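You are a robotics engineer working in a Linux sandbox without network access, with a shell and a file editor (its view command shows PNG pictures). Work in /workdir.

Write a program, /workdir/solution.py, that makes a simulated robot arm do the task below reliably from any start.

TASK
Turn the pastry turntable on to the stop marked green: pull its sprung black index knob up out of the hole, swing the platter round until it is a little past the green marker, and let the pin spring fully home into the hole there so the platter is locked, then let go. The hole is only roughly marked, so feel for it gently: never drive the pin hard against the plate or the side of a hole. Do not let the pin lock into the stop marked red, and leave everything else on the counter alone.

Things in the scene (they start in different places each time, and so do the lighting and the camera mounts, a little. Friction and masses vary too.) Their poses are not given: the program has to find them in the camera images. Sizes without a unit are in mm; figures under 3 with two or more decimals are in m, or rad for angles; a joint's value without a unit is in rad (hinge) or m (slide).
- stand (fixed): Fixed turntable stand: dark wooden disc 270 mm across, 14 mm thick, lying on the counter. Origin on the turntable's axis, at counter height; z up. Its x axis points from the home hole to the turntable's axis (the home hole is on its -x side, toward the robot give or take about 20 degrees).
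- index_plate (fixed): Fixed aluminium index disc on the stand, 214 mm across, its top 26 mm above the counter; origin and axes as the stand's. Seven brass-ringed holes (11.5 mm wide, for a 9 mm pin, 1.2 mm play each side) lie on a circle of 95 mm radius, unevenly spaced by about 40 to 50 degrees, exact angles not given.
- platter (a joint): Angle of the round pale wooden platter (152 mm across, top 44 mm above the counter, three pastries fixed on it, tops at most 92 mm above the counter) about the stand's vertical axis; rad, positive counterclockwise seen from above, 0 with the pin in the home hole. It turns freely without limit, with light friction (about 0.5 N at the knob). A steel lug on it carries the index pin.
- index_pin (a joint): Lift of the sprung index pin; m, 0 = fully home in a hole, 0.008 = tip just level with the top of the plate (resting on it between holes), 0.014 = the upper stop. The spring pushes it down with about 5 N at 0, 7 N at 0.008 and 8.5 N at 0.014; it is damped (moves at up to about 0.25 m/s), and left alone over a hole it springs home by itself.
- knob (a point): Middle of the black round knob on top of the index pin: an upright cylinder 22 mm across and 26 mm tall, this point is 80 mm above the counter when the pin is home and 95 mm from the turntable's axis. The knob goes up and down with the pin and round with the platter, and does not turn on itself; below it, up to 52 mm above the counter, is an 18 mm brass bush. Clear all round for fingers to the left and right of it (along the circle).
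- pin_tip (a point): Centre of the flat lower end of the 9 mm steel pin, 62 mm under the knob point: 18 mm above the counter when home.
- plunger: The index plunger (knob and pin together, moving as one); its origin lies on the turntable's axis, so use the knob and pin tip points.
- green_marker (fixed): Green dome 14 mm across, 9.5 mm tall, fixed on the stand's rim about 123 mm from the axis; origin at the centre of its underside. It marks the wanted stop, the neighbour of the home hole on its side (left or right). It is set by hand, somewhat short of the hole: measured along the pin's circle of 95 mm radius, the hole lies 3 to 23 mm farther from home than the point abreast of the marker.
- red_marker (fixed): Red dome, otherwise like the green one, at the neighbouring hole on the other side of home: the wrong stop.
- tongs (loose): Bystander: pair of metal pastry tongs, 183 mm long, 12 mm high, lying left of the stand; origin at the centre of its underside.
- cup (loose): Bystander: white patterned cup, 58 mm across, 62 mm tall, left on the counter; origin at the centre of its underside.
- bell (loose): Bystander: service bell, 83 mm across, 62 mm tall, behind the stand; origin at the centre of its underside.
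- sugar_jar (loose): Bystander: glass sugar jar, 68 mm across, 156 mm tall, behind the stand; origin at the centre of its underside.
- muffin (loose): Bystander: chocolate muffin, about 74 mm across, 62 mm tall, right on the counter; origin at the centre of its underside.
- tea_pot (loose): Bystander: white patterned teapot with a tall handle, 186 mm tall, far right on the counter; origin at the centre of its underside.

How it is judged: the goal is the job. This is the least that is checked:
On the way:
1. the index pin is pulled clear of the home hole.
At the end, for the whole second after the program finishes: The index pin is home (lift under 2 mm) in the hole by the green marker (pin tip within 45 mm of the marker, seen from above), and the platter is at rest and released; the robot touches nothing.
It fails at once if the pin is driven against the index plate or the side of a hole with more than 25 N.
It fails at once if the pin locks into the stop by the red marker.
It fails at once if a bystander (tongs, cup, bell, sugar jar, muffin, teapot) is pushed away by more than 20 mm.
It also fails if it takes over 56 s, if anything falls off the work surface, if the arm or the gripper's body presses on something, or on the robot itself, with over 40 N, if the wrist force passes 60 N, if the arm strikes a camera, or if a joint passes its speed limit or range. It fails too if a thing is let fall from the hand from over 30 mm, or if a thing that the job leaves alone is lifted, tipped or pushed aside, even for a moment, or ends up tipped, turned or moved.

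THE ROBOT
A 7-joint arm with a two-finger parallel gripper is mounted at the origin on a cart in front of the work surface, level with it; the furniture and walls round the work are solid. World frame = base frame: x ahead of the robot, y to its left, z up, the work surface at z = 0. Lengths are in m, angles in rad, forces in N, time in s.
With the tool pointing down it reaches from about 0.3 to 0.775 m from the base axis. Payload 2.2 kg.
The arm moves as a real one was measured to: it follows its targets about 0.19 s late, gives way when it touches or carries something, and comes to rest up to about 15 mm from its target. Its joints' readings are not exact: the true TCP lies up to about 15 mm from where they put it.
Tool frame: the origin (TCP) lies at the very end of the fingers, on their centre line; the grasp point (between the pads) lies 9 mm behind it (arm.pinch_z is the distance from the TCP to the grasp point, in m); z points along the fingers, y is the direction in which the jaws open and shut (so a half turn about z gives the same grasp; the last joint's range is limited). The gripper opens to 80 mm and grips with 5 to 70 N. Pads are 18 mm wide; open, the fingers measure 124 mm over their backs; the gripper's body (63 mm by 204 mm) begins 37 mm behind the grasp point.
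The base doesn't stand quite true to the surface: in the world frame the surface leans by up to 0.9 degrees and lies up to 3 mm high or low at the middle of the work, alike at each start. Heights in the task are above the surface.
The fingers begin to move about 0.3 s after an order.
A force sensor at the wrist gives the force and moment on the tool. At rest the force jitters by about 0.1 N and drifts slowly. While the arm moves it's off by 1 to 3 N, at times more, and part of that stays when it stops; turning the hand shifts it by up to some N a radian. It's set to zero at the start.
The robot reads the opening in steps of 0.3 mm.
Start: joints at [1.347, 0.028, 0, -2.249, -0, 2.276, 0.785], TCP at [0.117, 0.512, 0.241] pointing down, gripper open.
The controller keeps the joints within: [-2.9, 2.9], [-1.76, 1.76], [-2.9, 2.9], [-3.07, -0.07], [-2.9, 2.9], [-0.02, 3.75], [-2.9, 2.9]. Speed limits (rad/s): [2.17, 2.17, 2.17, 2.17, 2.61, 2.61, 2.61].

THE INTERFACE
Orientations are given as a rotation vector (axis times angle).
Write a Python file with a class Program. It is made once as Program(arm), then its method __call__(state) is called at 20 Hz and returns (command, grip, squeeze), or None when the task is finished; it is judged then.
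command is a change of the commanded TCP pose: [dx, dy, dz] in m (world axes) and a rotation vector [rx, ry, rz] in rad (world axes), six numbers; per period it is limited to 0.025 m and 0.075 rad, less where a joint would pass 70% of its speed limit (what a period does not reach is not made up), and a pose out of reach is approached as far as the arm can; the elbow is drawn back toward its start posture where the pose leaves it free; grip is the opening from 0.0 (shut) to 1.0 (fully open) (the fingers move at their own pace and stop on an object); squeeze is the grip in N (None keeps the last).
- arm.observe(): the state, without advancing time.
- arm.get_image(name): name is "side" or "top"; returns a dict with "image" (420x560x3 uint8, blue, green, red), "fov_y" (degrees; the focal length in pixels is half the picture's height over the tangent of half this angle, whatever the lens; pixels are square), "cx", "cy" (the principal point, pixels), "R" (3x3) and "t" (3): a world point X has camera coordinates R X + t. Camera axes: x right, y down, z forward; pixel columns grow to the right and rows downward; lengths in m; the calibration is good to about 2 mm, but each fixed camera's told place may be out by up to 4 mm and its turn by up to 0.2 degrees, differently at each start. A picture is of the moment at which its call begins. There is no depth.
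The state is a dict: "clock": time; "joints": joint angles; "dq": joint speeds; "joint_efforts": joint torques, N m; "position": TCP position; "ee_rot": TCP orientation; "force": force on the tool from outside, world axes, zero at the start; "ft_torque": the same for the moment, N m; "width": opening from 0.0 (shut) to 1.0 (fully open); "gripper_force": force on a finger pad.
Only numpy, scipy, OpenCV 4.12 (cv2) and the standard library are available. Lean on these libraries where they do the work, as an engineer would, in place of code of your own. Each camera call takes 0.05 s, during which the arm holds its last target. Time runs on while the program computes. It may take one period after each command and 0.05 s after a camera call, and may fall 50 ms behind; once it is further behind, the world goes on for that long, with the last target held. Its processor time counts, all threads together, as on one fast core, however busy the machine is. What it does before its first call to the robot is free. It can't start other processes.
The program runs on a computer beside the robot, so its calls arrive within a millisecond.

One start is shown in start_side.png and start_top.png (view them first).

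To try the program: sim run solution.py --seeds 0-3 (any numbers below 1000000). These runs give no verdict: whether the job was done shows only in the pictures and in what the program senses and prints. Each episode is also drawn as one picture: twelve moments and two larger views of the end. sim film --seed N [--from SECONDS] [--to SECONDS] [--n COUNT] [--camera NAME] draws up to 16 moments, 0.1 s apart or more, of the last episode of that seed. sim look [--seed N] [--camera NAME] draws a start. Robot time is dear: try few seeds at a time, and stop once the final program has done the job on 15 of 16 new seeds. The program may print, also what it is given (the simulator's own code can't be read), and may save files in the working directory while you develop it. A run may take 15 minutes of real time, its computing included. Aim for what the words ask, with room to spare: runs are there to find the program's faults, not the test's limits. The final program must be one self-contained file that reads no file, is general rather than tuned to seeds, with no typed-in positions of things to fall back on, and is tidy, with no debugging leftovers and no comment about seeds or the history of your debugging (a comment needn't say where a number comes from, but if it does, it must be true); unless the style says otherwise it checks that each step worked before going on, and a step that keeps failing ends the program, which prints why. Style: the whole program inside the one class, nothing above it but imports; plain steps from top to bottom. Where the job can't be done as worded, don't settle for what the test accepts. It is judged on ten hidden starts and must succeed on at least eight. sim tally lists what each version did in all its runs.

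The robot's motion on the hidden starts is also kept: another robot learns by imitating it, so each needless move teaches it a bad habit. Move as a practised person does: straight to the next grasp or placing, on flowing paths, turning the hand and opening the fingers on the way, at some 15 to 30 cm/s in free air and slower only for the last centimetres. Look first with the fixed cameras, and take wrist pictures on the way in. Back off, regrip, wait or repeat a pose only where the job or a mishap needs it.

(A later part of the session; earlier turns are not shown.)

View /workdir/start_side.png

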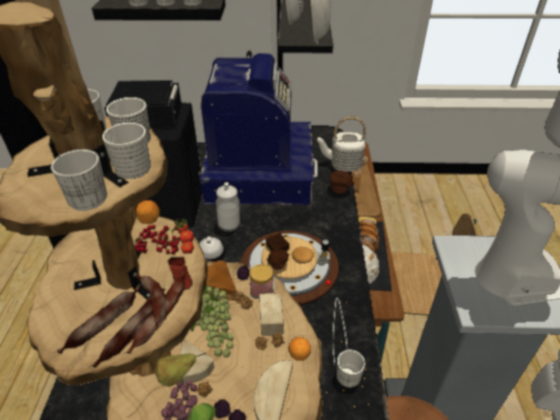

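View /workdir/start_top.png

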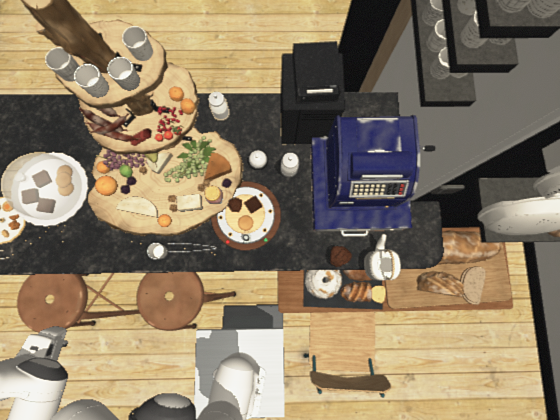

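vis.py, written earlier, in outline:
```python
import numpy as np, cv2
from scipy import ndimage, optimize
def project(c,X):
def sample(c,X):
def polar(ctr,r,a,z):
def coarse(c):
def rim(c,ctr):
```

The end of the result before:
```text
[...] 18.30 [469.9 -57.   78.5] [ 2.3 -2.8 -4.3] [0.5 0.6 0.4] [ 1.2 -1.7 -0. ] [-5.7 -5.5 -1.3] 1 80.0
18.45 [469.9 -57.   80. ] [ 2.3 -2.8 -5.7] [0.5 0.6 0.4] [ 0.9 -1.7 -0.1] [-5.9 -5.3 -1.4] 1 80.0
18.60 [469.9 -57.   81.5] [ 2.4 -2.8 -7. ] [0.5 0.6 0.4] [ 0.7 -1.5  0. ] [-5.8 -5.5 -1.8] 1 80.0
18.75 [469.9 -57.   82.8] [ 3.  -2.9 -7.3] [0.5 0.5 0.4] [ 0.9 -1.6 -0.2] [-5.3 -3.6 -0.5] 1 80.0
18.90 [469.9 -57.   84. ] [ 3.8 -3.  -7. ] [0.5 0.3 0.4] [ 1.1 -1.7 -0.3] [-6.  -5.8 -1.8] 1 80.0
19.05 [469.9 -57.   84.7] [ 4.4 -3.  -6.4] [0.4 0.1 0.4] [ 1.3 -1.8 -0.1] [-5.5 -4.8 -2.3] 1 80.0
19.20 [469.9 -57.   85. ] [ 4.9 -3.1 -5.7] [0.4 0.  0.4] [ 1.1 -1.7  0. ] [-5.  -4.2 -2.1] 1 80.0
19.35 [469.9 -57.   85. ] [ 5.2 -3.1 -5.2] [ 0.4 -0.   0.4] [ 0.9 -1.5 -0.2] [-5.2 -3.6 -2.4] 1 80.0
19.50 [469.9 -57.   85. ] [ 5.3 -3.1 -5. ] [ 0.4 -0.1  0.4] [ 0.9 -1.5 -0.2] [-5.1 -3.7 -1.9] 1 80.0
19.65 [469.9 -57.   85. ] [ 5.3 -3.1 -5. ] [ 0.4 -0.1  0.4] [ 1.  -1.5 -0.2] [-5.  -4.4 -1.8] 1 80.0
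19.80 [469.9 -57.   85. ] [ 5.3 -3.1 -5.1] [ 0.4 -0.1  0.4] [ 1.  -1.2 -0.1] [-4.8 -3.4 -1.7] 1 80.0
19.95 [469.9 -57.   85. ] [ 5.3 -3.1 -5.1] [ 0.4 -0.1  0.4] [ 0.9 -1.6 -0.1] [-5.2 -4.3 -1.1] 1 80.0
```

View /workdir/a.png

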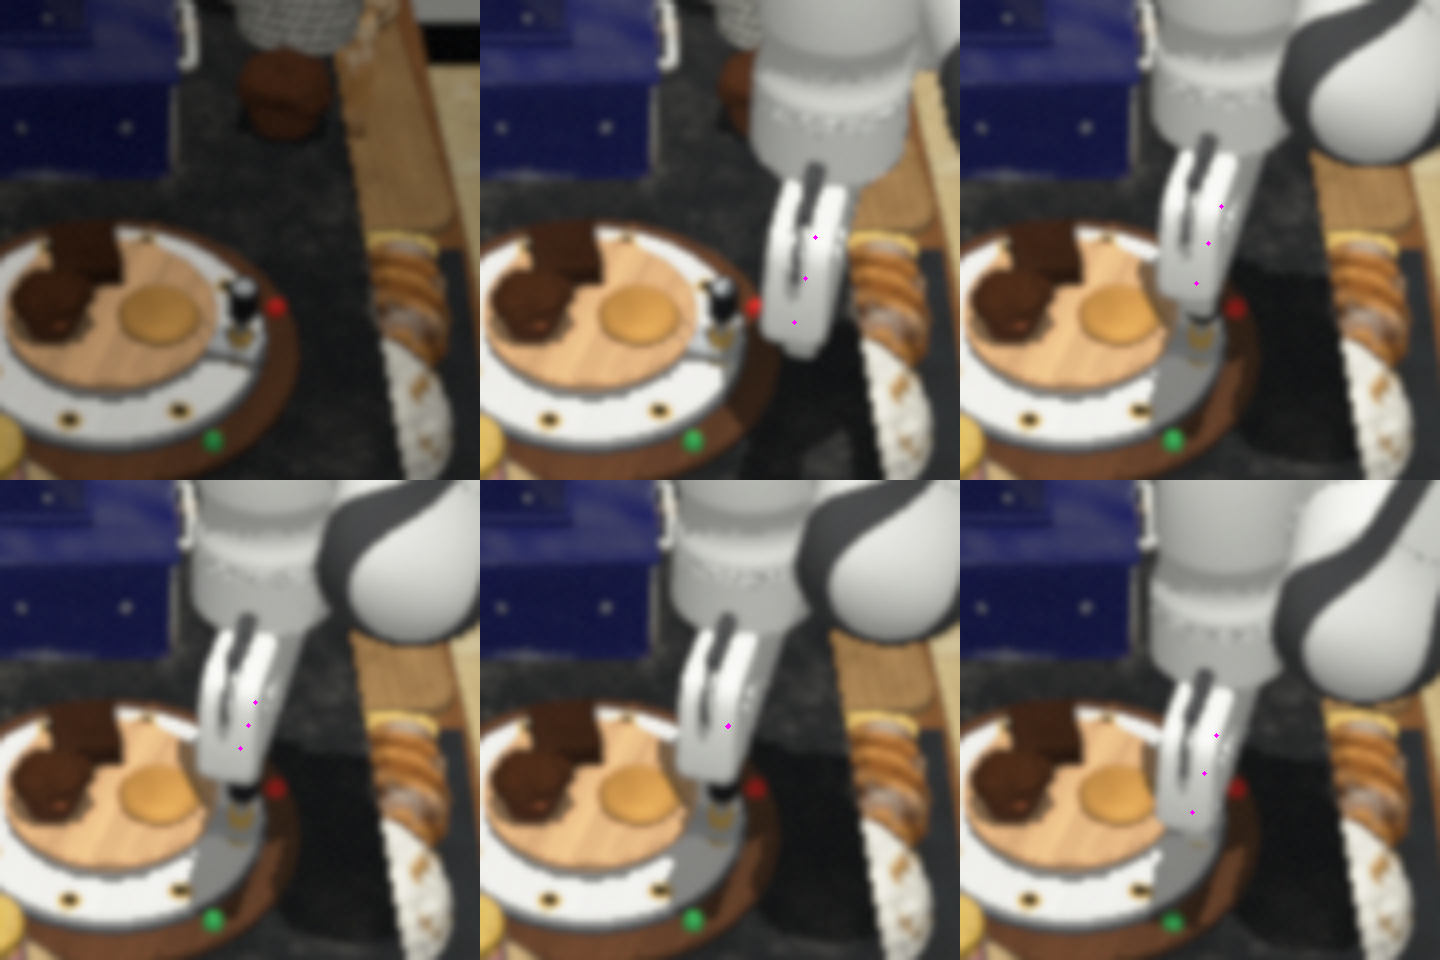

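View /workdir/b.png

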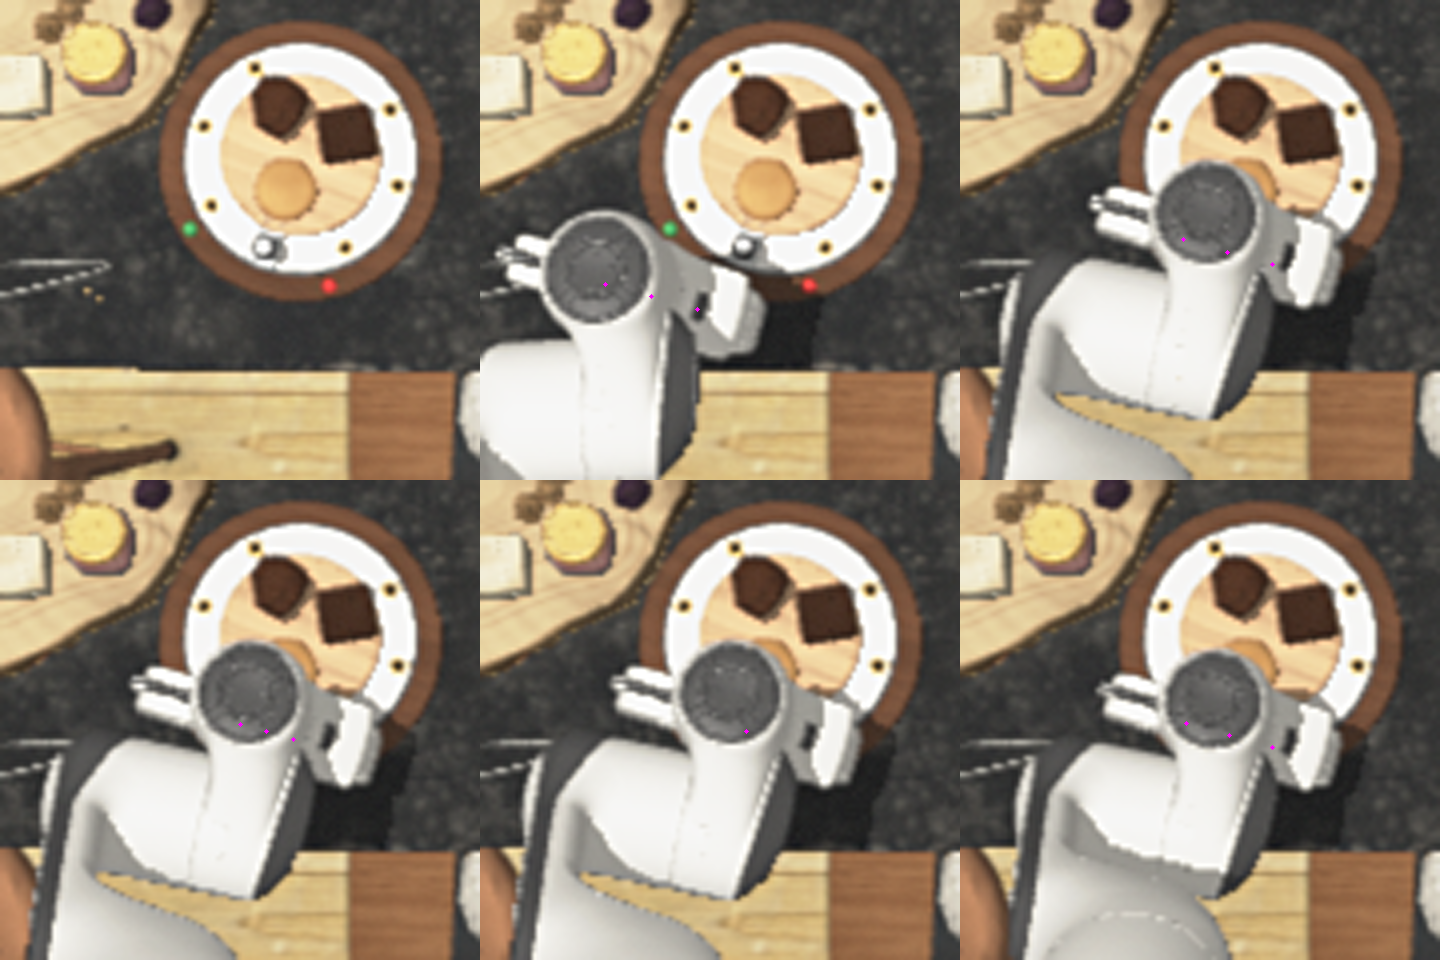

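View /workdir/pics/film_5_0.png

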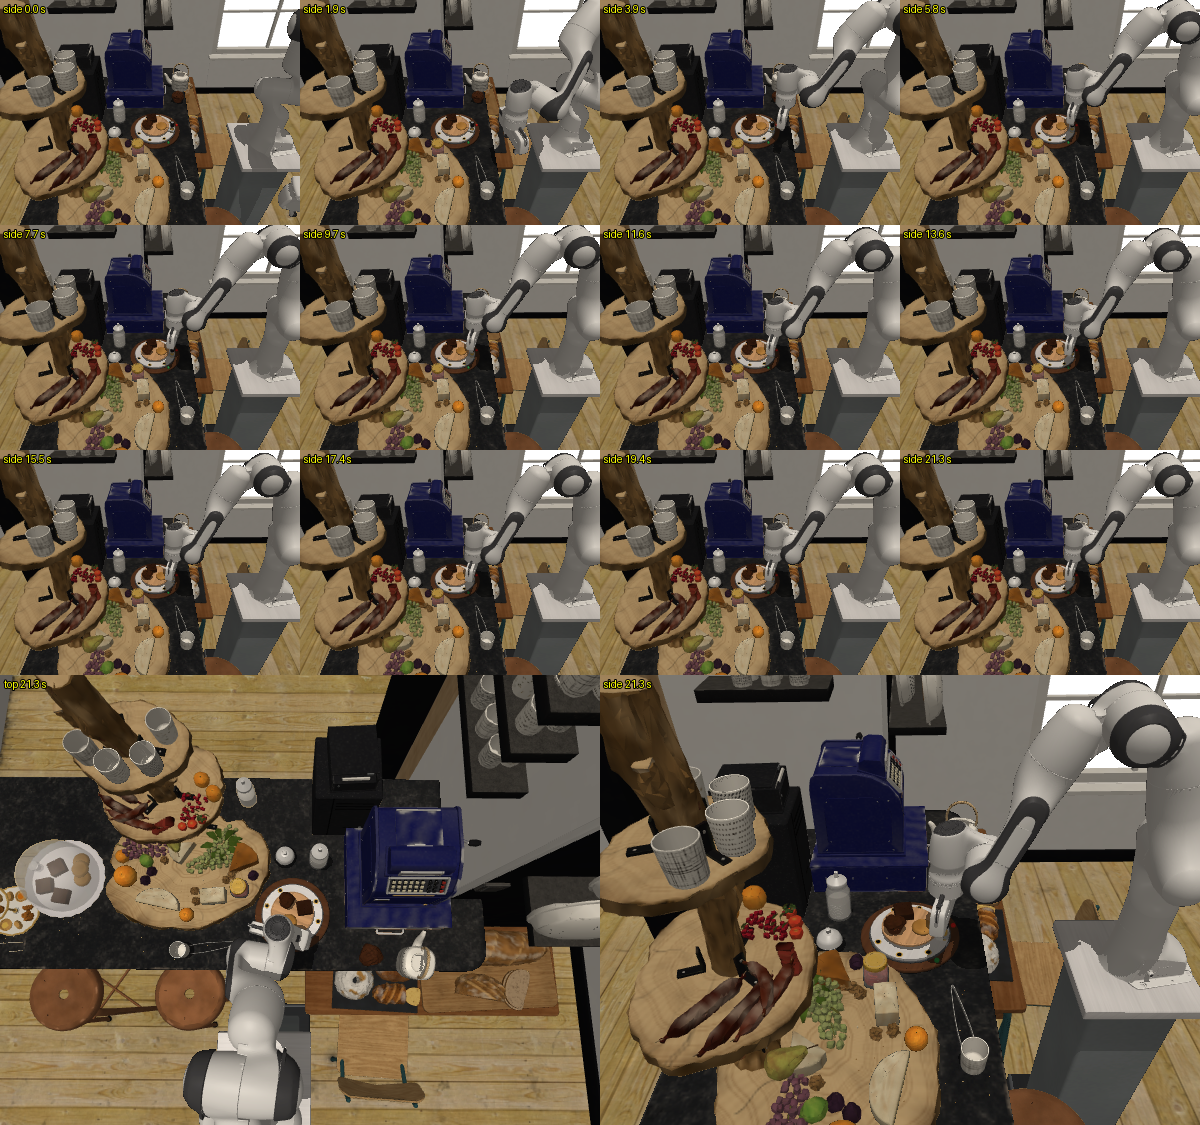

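```bash
cd /workdir; cat > v3.py <<'E'
import pickle,sys
from vis import *
from scipy.spatial.transform import Rotation as Ro
np.set_printoptions(suppress=True,precision=1,linewidth=200)
log,im,k=pickle.load(open(sys.argv[1],'rb'))
out={'side':[],'top':[]}
for n,st,c in im[2:6]+im[-2:]:
    R=Ro.from_rotvec(st['ee_rot']).as_matrix(); C=st['position']-R[:,2]*.30
    u=project(c,C).astype(int); S=7
    o=u-[35,35]
    t=cv2.resize(c['image'][o[1]:o[1]+70,o[0]:o[0]+70],None,fx=S,fy=S,interpolation=cv2.INTER_CUBIC)
    for a in np.arange(0,6.28,.3):
        p=(project(c,C+.038*(R[:,0]*np.cos(a)+R[:,1]*np.sin(a)))-o+.5)*S
        cv2.circle(t,tuple(p.astype(int)),1,(255,0,255),-1)
    out[n].append(t)
cv2.imwrite('a.png',np.vstack([np.hstack(out[n]) for n in out]))
E
python3 v3.py e1_4699.pkl
```

View /workdir/a.png

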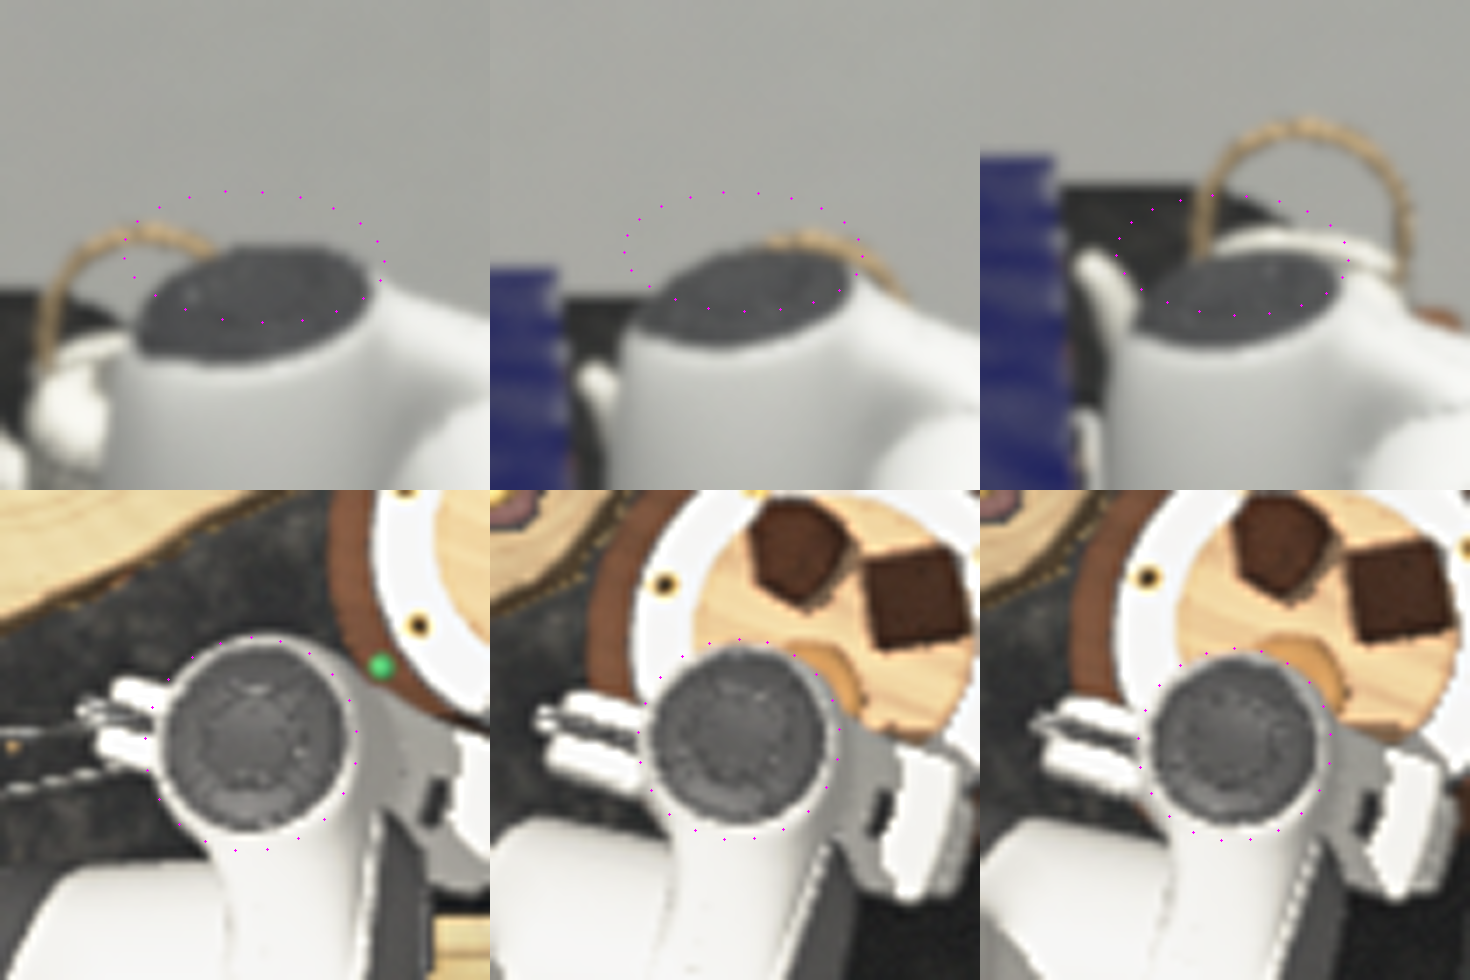

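```bash
cd /workdir; sed '/^class Program/,$d' exp1.py > exp2.py; cat >> exp2.py <<'E'
class Program:
    def __init__(s,arm):
        s.arm=arm; s.log=[]; s.im=[]; s.g=s.run(); s.b=np.zeros(3); s.h=[]
    def __call__(s,st):
        s.st=st; return next(s.g,None)
    def snap(s):
        for n in('side','top'):
            st=s.arm.observe(); s.im.append((n,st,s.arm.get_image(n)))
    def step(s,q,Q,ki):
        s.h.append(q); s.b+=ki*.05*(s.h[max(-5,-len(s.h))]-s.st['position'])
        c=q+s.b; cmd=np.r_[c-s.c,(Q*s.R.inv()).as_rotvec()]; s.p,s.R,s.c=q,Q,c
        s.log.append((dict(s.st),c,Q.as_rotvec(),0)); yield cmd,0,20
    def go(s,p,R,T,hold=0,ki=2.5):
        p0,R0=s.p.copy(),s.R; rv=(R*R0.inv()).as_rotvec(); n=int(T*20)
        for i in range(1,n+1+hold):
            u=min(i/n,1); u=u*u*(3-2*u)
            yield from s.step(p0+u*(p-p0),Ro.from_rotvec(u*rv)*R0,ki)
    def touch(s,d):
        F0=np.mean([l[0]['force'] for l in s.log[-4:]],0); i0=len(s.log); hit=None
        for i in range(110):
            yield from s.step(s.p+d*.0005,s.R,0)
            f=-(s.st['force']-F0)@d
            if f>2.5 and hit is None: hit=s.st
            if f>7: break
        s.T.append((d,hit,i0,len(s.log))); print(d,hit and hit['position']-s.k)
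        s.snap()
    def run(s):
        s.snap(); c=s.im[1][2]; s.T=[]
        c1=rim(c,coarse(c)[0])[0]; g=marker(c,c1,1); r=marker(c,c1,2)
        a=np.arange(min(g[0],r[0])+.3,max(g[0],r[0])-.3,.004)
        a=a[np.median(ringscore(c,polar(c1,.095,a,.09),.09,.0105).mean(-1),1).argmin()]
        s.k=k=polar(c1,.095,a,.08); print(c1,a,k)
        s.p=s.c=s.st['position'].copy(); s.R=Ro.from_rotvec(s.st['ee_rot'])
        R=Ro.from_euler('z',a-np.pi)*Ro.from_euler('x',np.pi)
        er=np.array([np.cos(a),np.sin(a),0]); et=np.array([-er[1],er[0],0]); ez=np.array([0,0,1.])
        yield from s.go(k+ez*.07,R,2.6,0,0); s.snap()
        yield from s.go(k+ez*.033,R,.7,12); s.snap()
        yield from s.touch(-ez); top=s.T[-1][1]['position']
        for d,w in((er,.036),(et,.042),(-et,.042)):
            yield from s.go(np.r_[s.p[:2],top[2]+.02],R,.5)
            yield from s.go(top+d*w+ez*.015,R,.7)
            yield from s.go(top+d*w-ez*.01,R,.6,10)
            yield from s.touch(-d)
            yield from s.go(s.p+d*.012,R,.4)
        pickle.dump((s.log,s.im,k,s.T,a),open('e2_%d.pkl'%(k[0]*1e4),'wb'))
E
sim run exp2.py --seeds 1-3
cat > v4.py <<'E'
import pickle,glob,numpy as np
np.set_printoptions(suppress=True,precision=1,linewidth=200)
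log,im,k,T,a=pickle.load(open(sorted(glob.glob('e2_*'))[0],'rb'))
for d,h,i0,i1 in T:
    print(d)
    for st,q,Q,g in log[i1-22:i1+6:2]: print('%.2f'%st['clock'],round((q-k)@d*1e3,1),round((st['position']-k)@d*1e3,1),st['force'])
E
python3 v4.py
```

```text
seed 1: ran (26.05 s)
  peaks (forces smoothed over 0.04 s; joint_speed as a share of its limit): {'wrist_N': 20.12, 'joint_speed': 0.31}
  printed:
    [ 0.55908128 -0.02602929] 3.338713633111154 [ 0.465921   -0.04463474  0.08      ]
    [-0. -0. -1.] [0.00310821 0.00046229 0.01785107]
    [ 0.98063449  0.19584688 -0.        ] [-0.01417229 -0.00408314  0.00505033]
    [-0.19584688  0.98063449 -0.        ] [ 0.01539505 -0.03479558  0.00370845]
    [ 0.19584688 -0.98063449  0.        ] [0.00418105 0.0133258  0.00612846]
seed 2: ran (25.85 s)
  peaks (forces smoothed over 0.04 s; joint_speed as a share of its limit): {'wrist_N': 18.03, 'joint_speed': 0.33}
  printed:
    [ 0.56629371 -0.06866921] 3.3983399732707005 [ 0.47440771 -0.09279311  0.08      ]
    [-0. -0. -1.] [ 0.00343213 -0.000147    0.01773367]
    [ 0.96722107  0.25393584 -0.        ] [-0.0196527  -0.00769006  0.00521193]
    [-0.25393584  0.96722107 -0.        ] [ 0.01735631 -0.02408557  0.00211822]
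    [ 0.25393584 -0.96722107  0.        ] [0.00152205 0.02036903 0.00612457]
seed 3: ran (26.05 s)
  peaks (forces smoothed over 0.04 s; joint_speed as a share of its limit): {'wrist_N': 17.36, 'joint_speed': 0.36}
  printed:
    [ 0.52539866 -0.09999837] 3.1896236637211968 [ 0.43050823 -0.10455956  0.08      ]
    [-0. -0. -1.] [0.00287266 0.00012083 0.0176645 ]
    [ 0.99884673  0.04801254 -0.        ] [-0.01534894 -0.00212643  0.00459835]
    [-0.04801254  0.99884673 -0.        ] [ 0.01168584 -0.02736872  0.00263722]
    [ 0.04801254 -0.99884673  0.        ] [0.00518008 0.02199845 0.00573302]
seed 1 drawn, picture: /workdir/pics/film_8_1.png
seed 2 drawn, picture: /workdir/pics/film_8_2.png
seed 3 drawn, picture: /workdir/pics/film_8_3.png
3 run
[-0. -0. -1.]
5.50 -18.4 -23.6 [-0.1 -0.5 -0.4]
5.60 -17.4 -22.5 [ 0.1 -0.5 -0.2]
5.70 -16.4 -21.4 [ 0.  -0.2 -0.2]
5.80 -15.4 -20.4 [ 0.3 -0.4 -0.3]
5.90 -14.4 -19.4 [-0.1 -0.2 -0.2]
6.00 -13.4 -18.5 [-0.2 -0.4 -0.3]
6.10 -12.4 -17.7 [-2.1 -0.   4.7]
6.20 -11.4 -17.6 [-2.  -0.1  5.2]
6.30 -10.4 -17.6 [-2.3 -0.2  5.5]
6.40 -9.4 -17.6 [-2.4 -0.   5.9]
6.50 -8.4 -17.6 [-2.9  0.   6.5]
6.60 -7.8 -17.6 [-3.1 -0.1  7.1]
6.80 -11.3 -17.5 [-3.8 -0.1  8.5]
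6.90 -17.4 -17.5 [-4.1  0.1  9. ]
[ 1.  0. -0.]
10.65 -11.1 -16.1 [-0.5 -0.3 -0.6]
10.75 -10.1 -15.5 [-2.2 -0.2  0.9]
10.85 -9.1 -15.5 [-1.9 -0.5  0.9]
10.95 -8.1 -15.4 [-2.7 -0.3  1. ]
11.05 -7.1 -15.4 [-3.3 -0.3  1.8]
11.15 -6.1 -15.3 [-3.8 -0.6  2.1]
11.25 -5.1 -15.3 [-4.8 -0.3  2.4]
11.35 -4.1 -15.3 [-5.2 -0.3  2.6]
11.45 -3.1 -15.2 [-5.8 -0.2  2.8]
11.55 -2.1 -15.2 [-6.3 -0.6  2.9]
11.65 -1.1 -15.2 [-6.9 -0.5  3.3]
11.75 -0.1 -15.2 [-7.6 -0.7  3.5]
11.95 -1.1 -15.2 [-7.8 -0.6  3.5]
12.05 -3.2 -15.3 [-7.7 -0.9  2.9]
[-0.  1. -0.]
16.80 -19.5 -28.0 [-0.8 -2.6  0.6]
16.90 -18.5 -28.0 [-0.9 -2.8  0.9]
17.00 -17.5 -28.0 [-0.9 -2.8  1.2]
17.10 -16.5 -27.9 [-0.9 -3.4  1. ]
17.20 -15.5 -27.8 [-0.7 -3.6  1. ]
17.30 -14.5 -27.7 [-0.7 -4.4  0.9]
17.40 -13.5 -27.7 [-0.9 -4.9  0.5]
17.50 -12.5 -27.6 [-0.7 -5.4  0.6]
17.60 -11.5 -27.5 [-0.5 -5.8  0.7]
17.70 -10.5 -27.5 [-0.4 -6.3  0.4]
17.80 -9.5 -27.4 [-0.6 -6.9  0.6]
17.90 -7.3 -27.4 [-0.6 -7.6  0.5]
18.10 -6.1 -27.3 [-0.4 -8.1  0.1]
18.20 -5.9 -27.2 [ 1.  -9.4 -1.1]
[ 0. -1.  0.]
23.15 -15.4 -22.7 [ 0.1  0.4 -0.5]
23.25 -14.4 -21.8 [ 0.   1.9 -0.3]
23.35 -13.4 -21.7 [-0.   1.9 -0.1]
23.45 -12.4 -21.7 [-0.1  2.2 -0.1]
23.55 -11.4 -21.6 [0.2 2.8 0.1]
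23.65 -10.4 -21.5 [-0.1  3.4  0.2]
23.75 -9.4 -21.4 [-0.3  3.8  0.1]
23.85 -8.4 -21.4 [-0.6  4.3  0.3]
23.95 -7.4 -21.3 [-0.7  4.9  0.7]
24.05 -6.4 -21.2 [-0.5  5.4  0.7]
24.15 -5.4 -21.1 [-0.8  6.   0.6]
24.25 -3.8 -21.1 [-0.9  6.5  0.8]
24.45 -3.6 -21.0 [-1.   7.   0.9]
24.55 -4.5 -21.0 [-1.1  7.9  0.9]
```

```bash
cd /workdir; cat > cal.py <<'E'
import pickle,glob
from vis import *
from scipy.spatial.transform import Rotation as Ro
np.set_printoptions(suppress=True,precision=1,linewidth=200)
def frame(st):
    R=Ro.from_rotvec(st['ee_rot'])*Ro.from_euler('z',np.pi/4-st['joints'][6]); return R.as_matrix()
def circ(st,off,g,t,dr=0):
    R=frame(st); r,tilt,h=g[0]+dr,g[1],g[2]
    r,t=np.broadcast_arrays(r,t)
    L=np.stack([r*np.cos(t)*np.cos(tilt),r*np.sin(t),-h+r*np.cos(t)*np.sin(tilt)],-1)
    return st['position']+off+L@R.T
def edges(c,st,off,g,t,w):
    dr=np.arange(-w,w,.0004); P=circ(st,off,g,t[:,None],dr[None]); p=sample(c,P).mean(-1)
    gr=ndimage.gaussian_filter1d(p,2,axis=1,order=1); k=gr.argmax(1)
    return project(c,P[np.arange(len(t)),k])
for fn in sorted(glob.glob('e2_*')):
    log,im,k,T,a=pickle.load(open(fn,'rb'))
    F=np.array([l[0]['force'] for l in log]); i=np.linalg.norm(F,axis=1).argmax(); print('peak',log[i][0]['clock'],F[i])
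    c1=rim(im[1][2],coarse(im[1][2])[0])[0]; c2=rim(im[0][2],c1)[0]
    sh=np.r_[c2-c1,0]; er=np.array([np.cos(a),np.sin(a),0]); et=np.array([-er[1],er[0],0])
    tr=[-( (T[1][1]['position']-k)@er-.020), -((T[2][1]['position']+T[3][1]['position'])/2-k)@et, .093-T[0][1]['position'][2]]
    print(fn,'shift',sh*1e3,'truth r,t,z',np.array(tr)*1e3,'span',(T[2][1]['position']-T[3][1]['position'])@et, frame(im[2][1])[:,0])
    for j in range(2,len(im),2):
        obs=[]
        for n,st,c in im[j:j+2]:
            c=dict(c)
            if n=='side': c['t']=c['t']+c['R']@sh
            t=np.linspace(0,2*np.pi,48,endpoint=False) if n=='top' else np.linspace(-np.pi+.3,-.3,24)
            obs.append((c,st,t))
        q=np.array([0,0,0,.034,.25]); H=.283
        for w in(.014,.008,.005):
            E=[edges(c,st,q[:3],[q[3],q[4],H],t,w) for c,st,t in obs]
            def res(q):
                o=[]
                for (c,st,t),e in zip(obs,E):
                    u=project(c,circ(st,q[:3],[q[3],q[4],H],t)); v=project(c,circ(st,q[:3],[q[3],q[4],H],t+.01))-u; v/=np.linalg.norm(v,axis=1)[:,None]
                    o.append((u-e)[:,0]*v[:,1]-(u-e)[:,1]*v[:,0])
                return np.concatenate(o)
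            f=optimize.least_squares(res,q,loss='cauchy',f_scale=.4,x_scale=[.001]*4+[.03]); q=f.x
        print('  ',np.array([q[:3]@er,q[:3]@et,q[2]])*1e3,'diff',(np.array([q[:3]@er,q[:3]@et,q[2]])-tr)*1e3,'r %.1f tilt %.3f rms %.2f'%(q[3]*1e3,q[4],f.fun.std()))
E
python3 cal.py
```

```text
peak 18.8 [  2.  -14.3 -10.6]
e2_4305.pkl shift [-0.6 -1.7  0. ] truth r,t,z [ 4.6 -3.1 -4.7] span 0.04962259814352623 [ 1.  -0.2 -0. ]
   [0.8 2.  7.9] diff [-3.8  5.1 12.6] r 33.8 tilt 0.179 rms 0.37
   [1.2 2.1 7.1] diff [-3.3  5.2 11.8] r 33.6 tilt 0.164 rms 0.30
   [2.9 6.6 7.4] diff [-1.7  9.7 12.1] r 37.1 tilt 0.201 rms 0.66
   [1.3 2.2 7.5] diff [-3.3  5.3 12.1] r 33.8 tilt 0.176 rms 0.33
   [1.4 2.  8.3] diff [-3.1  5.1 12.9] r 33.5 tilt 0.160 rms 0.33
   [0.9 1.7 8. ] diff [-3.6  4.8 12.6] r 34.0 tilt 0.147 rms 0.34
peak 18.0 [  2.7 -16.2 -11.5]
e2_4659.pkl shift [ 1.5 -8.3  0. ] truth r,t,z [  5.3 -12.4  -4.9] span 0.049385714227776635 [ 1.  -0.1 -0. ]
   [ 2.1 -4.3  5.6] diff [-3.2  8.1 10.4] r 33.8 tilt 0.168 rms 0.38
   [ 2.6 -4.5  5. ] diff [-2.7  7.9  9.9] r 34.0 tilt 0.175 rms 0.35
   [ 2.7 -4.8  5.4] diff [-2.6  7.7 10.2] r 34.0 tilt 0.194 rms 0.41
   [ 2.7 -4.7  5.1] diff [-2.6  7.8 10. ] r 33.8 tilt 0.180 rms 0.37
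   [ 2.6 -4.5  5.5] diff [-2.7  7.9 10.3] r 33.8 tilt 0.176 rms 0.31
   [ 2.3 -4.7  5.5] diff [-3.   7.7 10.4] r 34.0 tilt 0.182 rms 0.34
peak 18.65 [  9.7 -16.8 -17.2]
e2_4744.pkl shift [1.8 8.4 0. ] truth r,t,z [-1.  -4.2 -4.7] span 0.04701831343363164 [ 1.  -0.2 -0. ]
   [-2.1 -0.8  5.4] diff [-1.1  3.3 10.1] r 33.9 tilt 0.193 rms 0.35
   [-1.9 -0.8  5.5] diff [-0.9  3.4 10.2] r 33.8 tilt 0.210 rms 0.38
   [-2.  -0.5  5.4] diff [-1.   3.7 10.1] r 33.8 tilt 0.187 rms 0.34
   [-1.7 -0.9  5.6] diff [-0.7  3.3 10.3] r 33.7 tilt 0.215 rms 0.31
   [-1.4 -1.4  5.5] diff [-0.4  2.8 10.2] r 33.7 tilt 0.233 rms 0.39
   [-2.1 -0.8  6. ] diff [-1.2  3.4 10.7] r 33.9 tilt 0.200 rms 0.35
```

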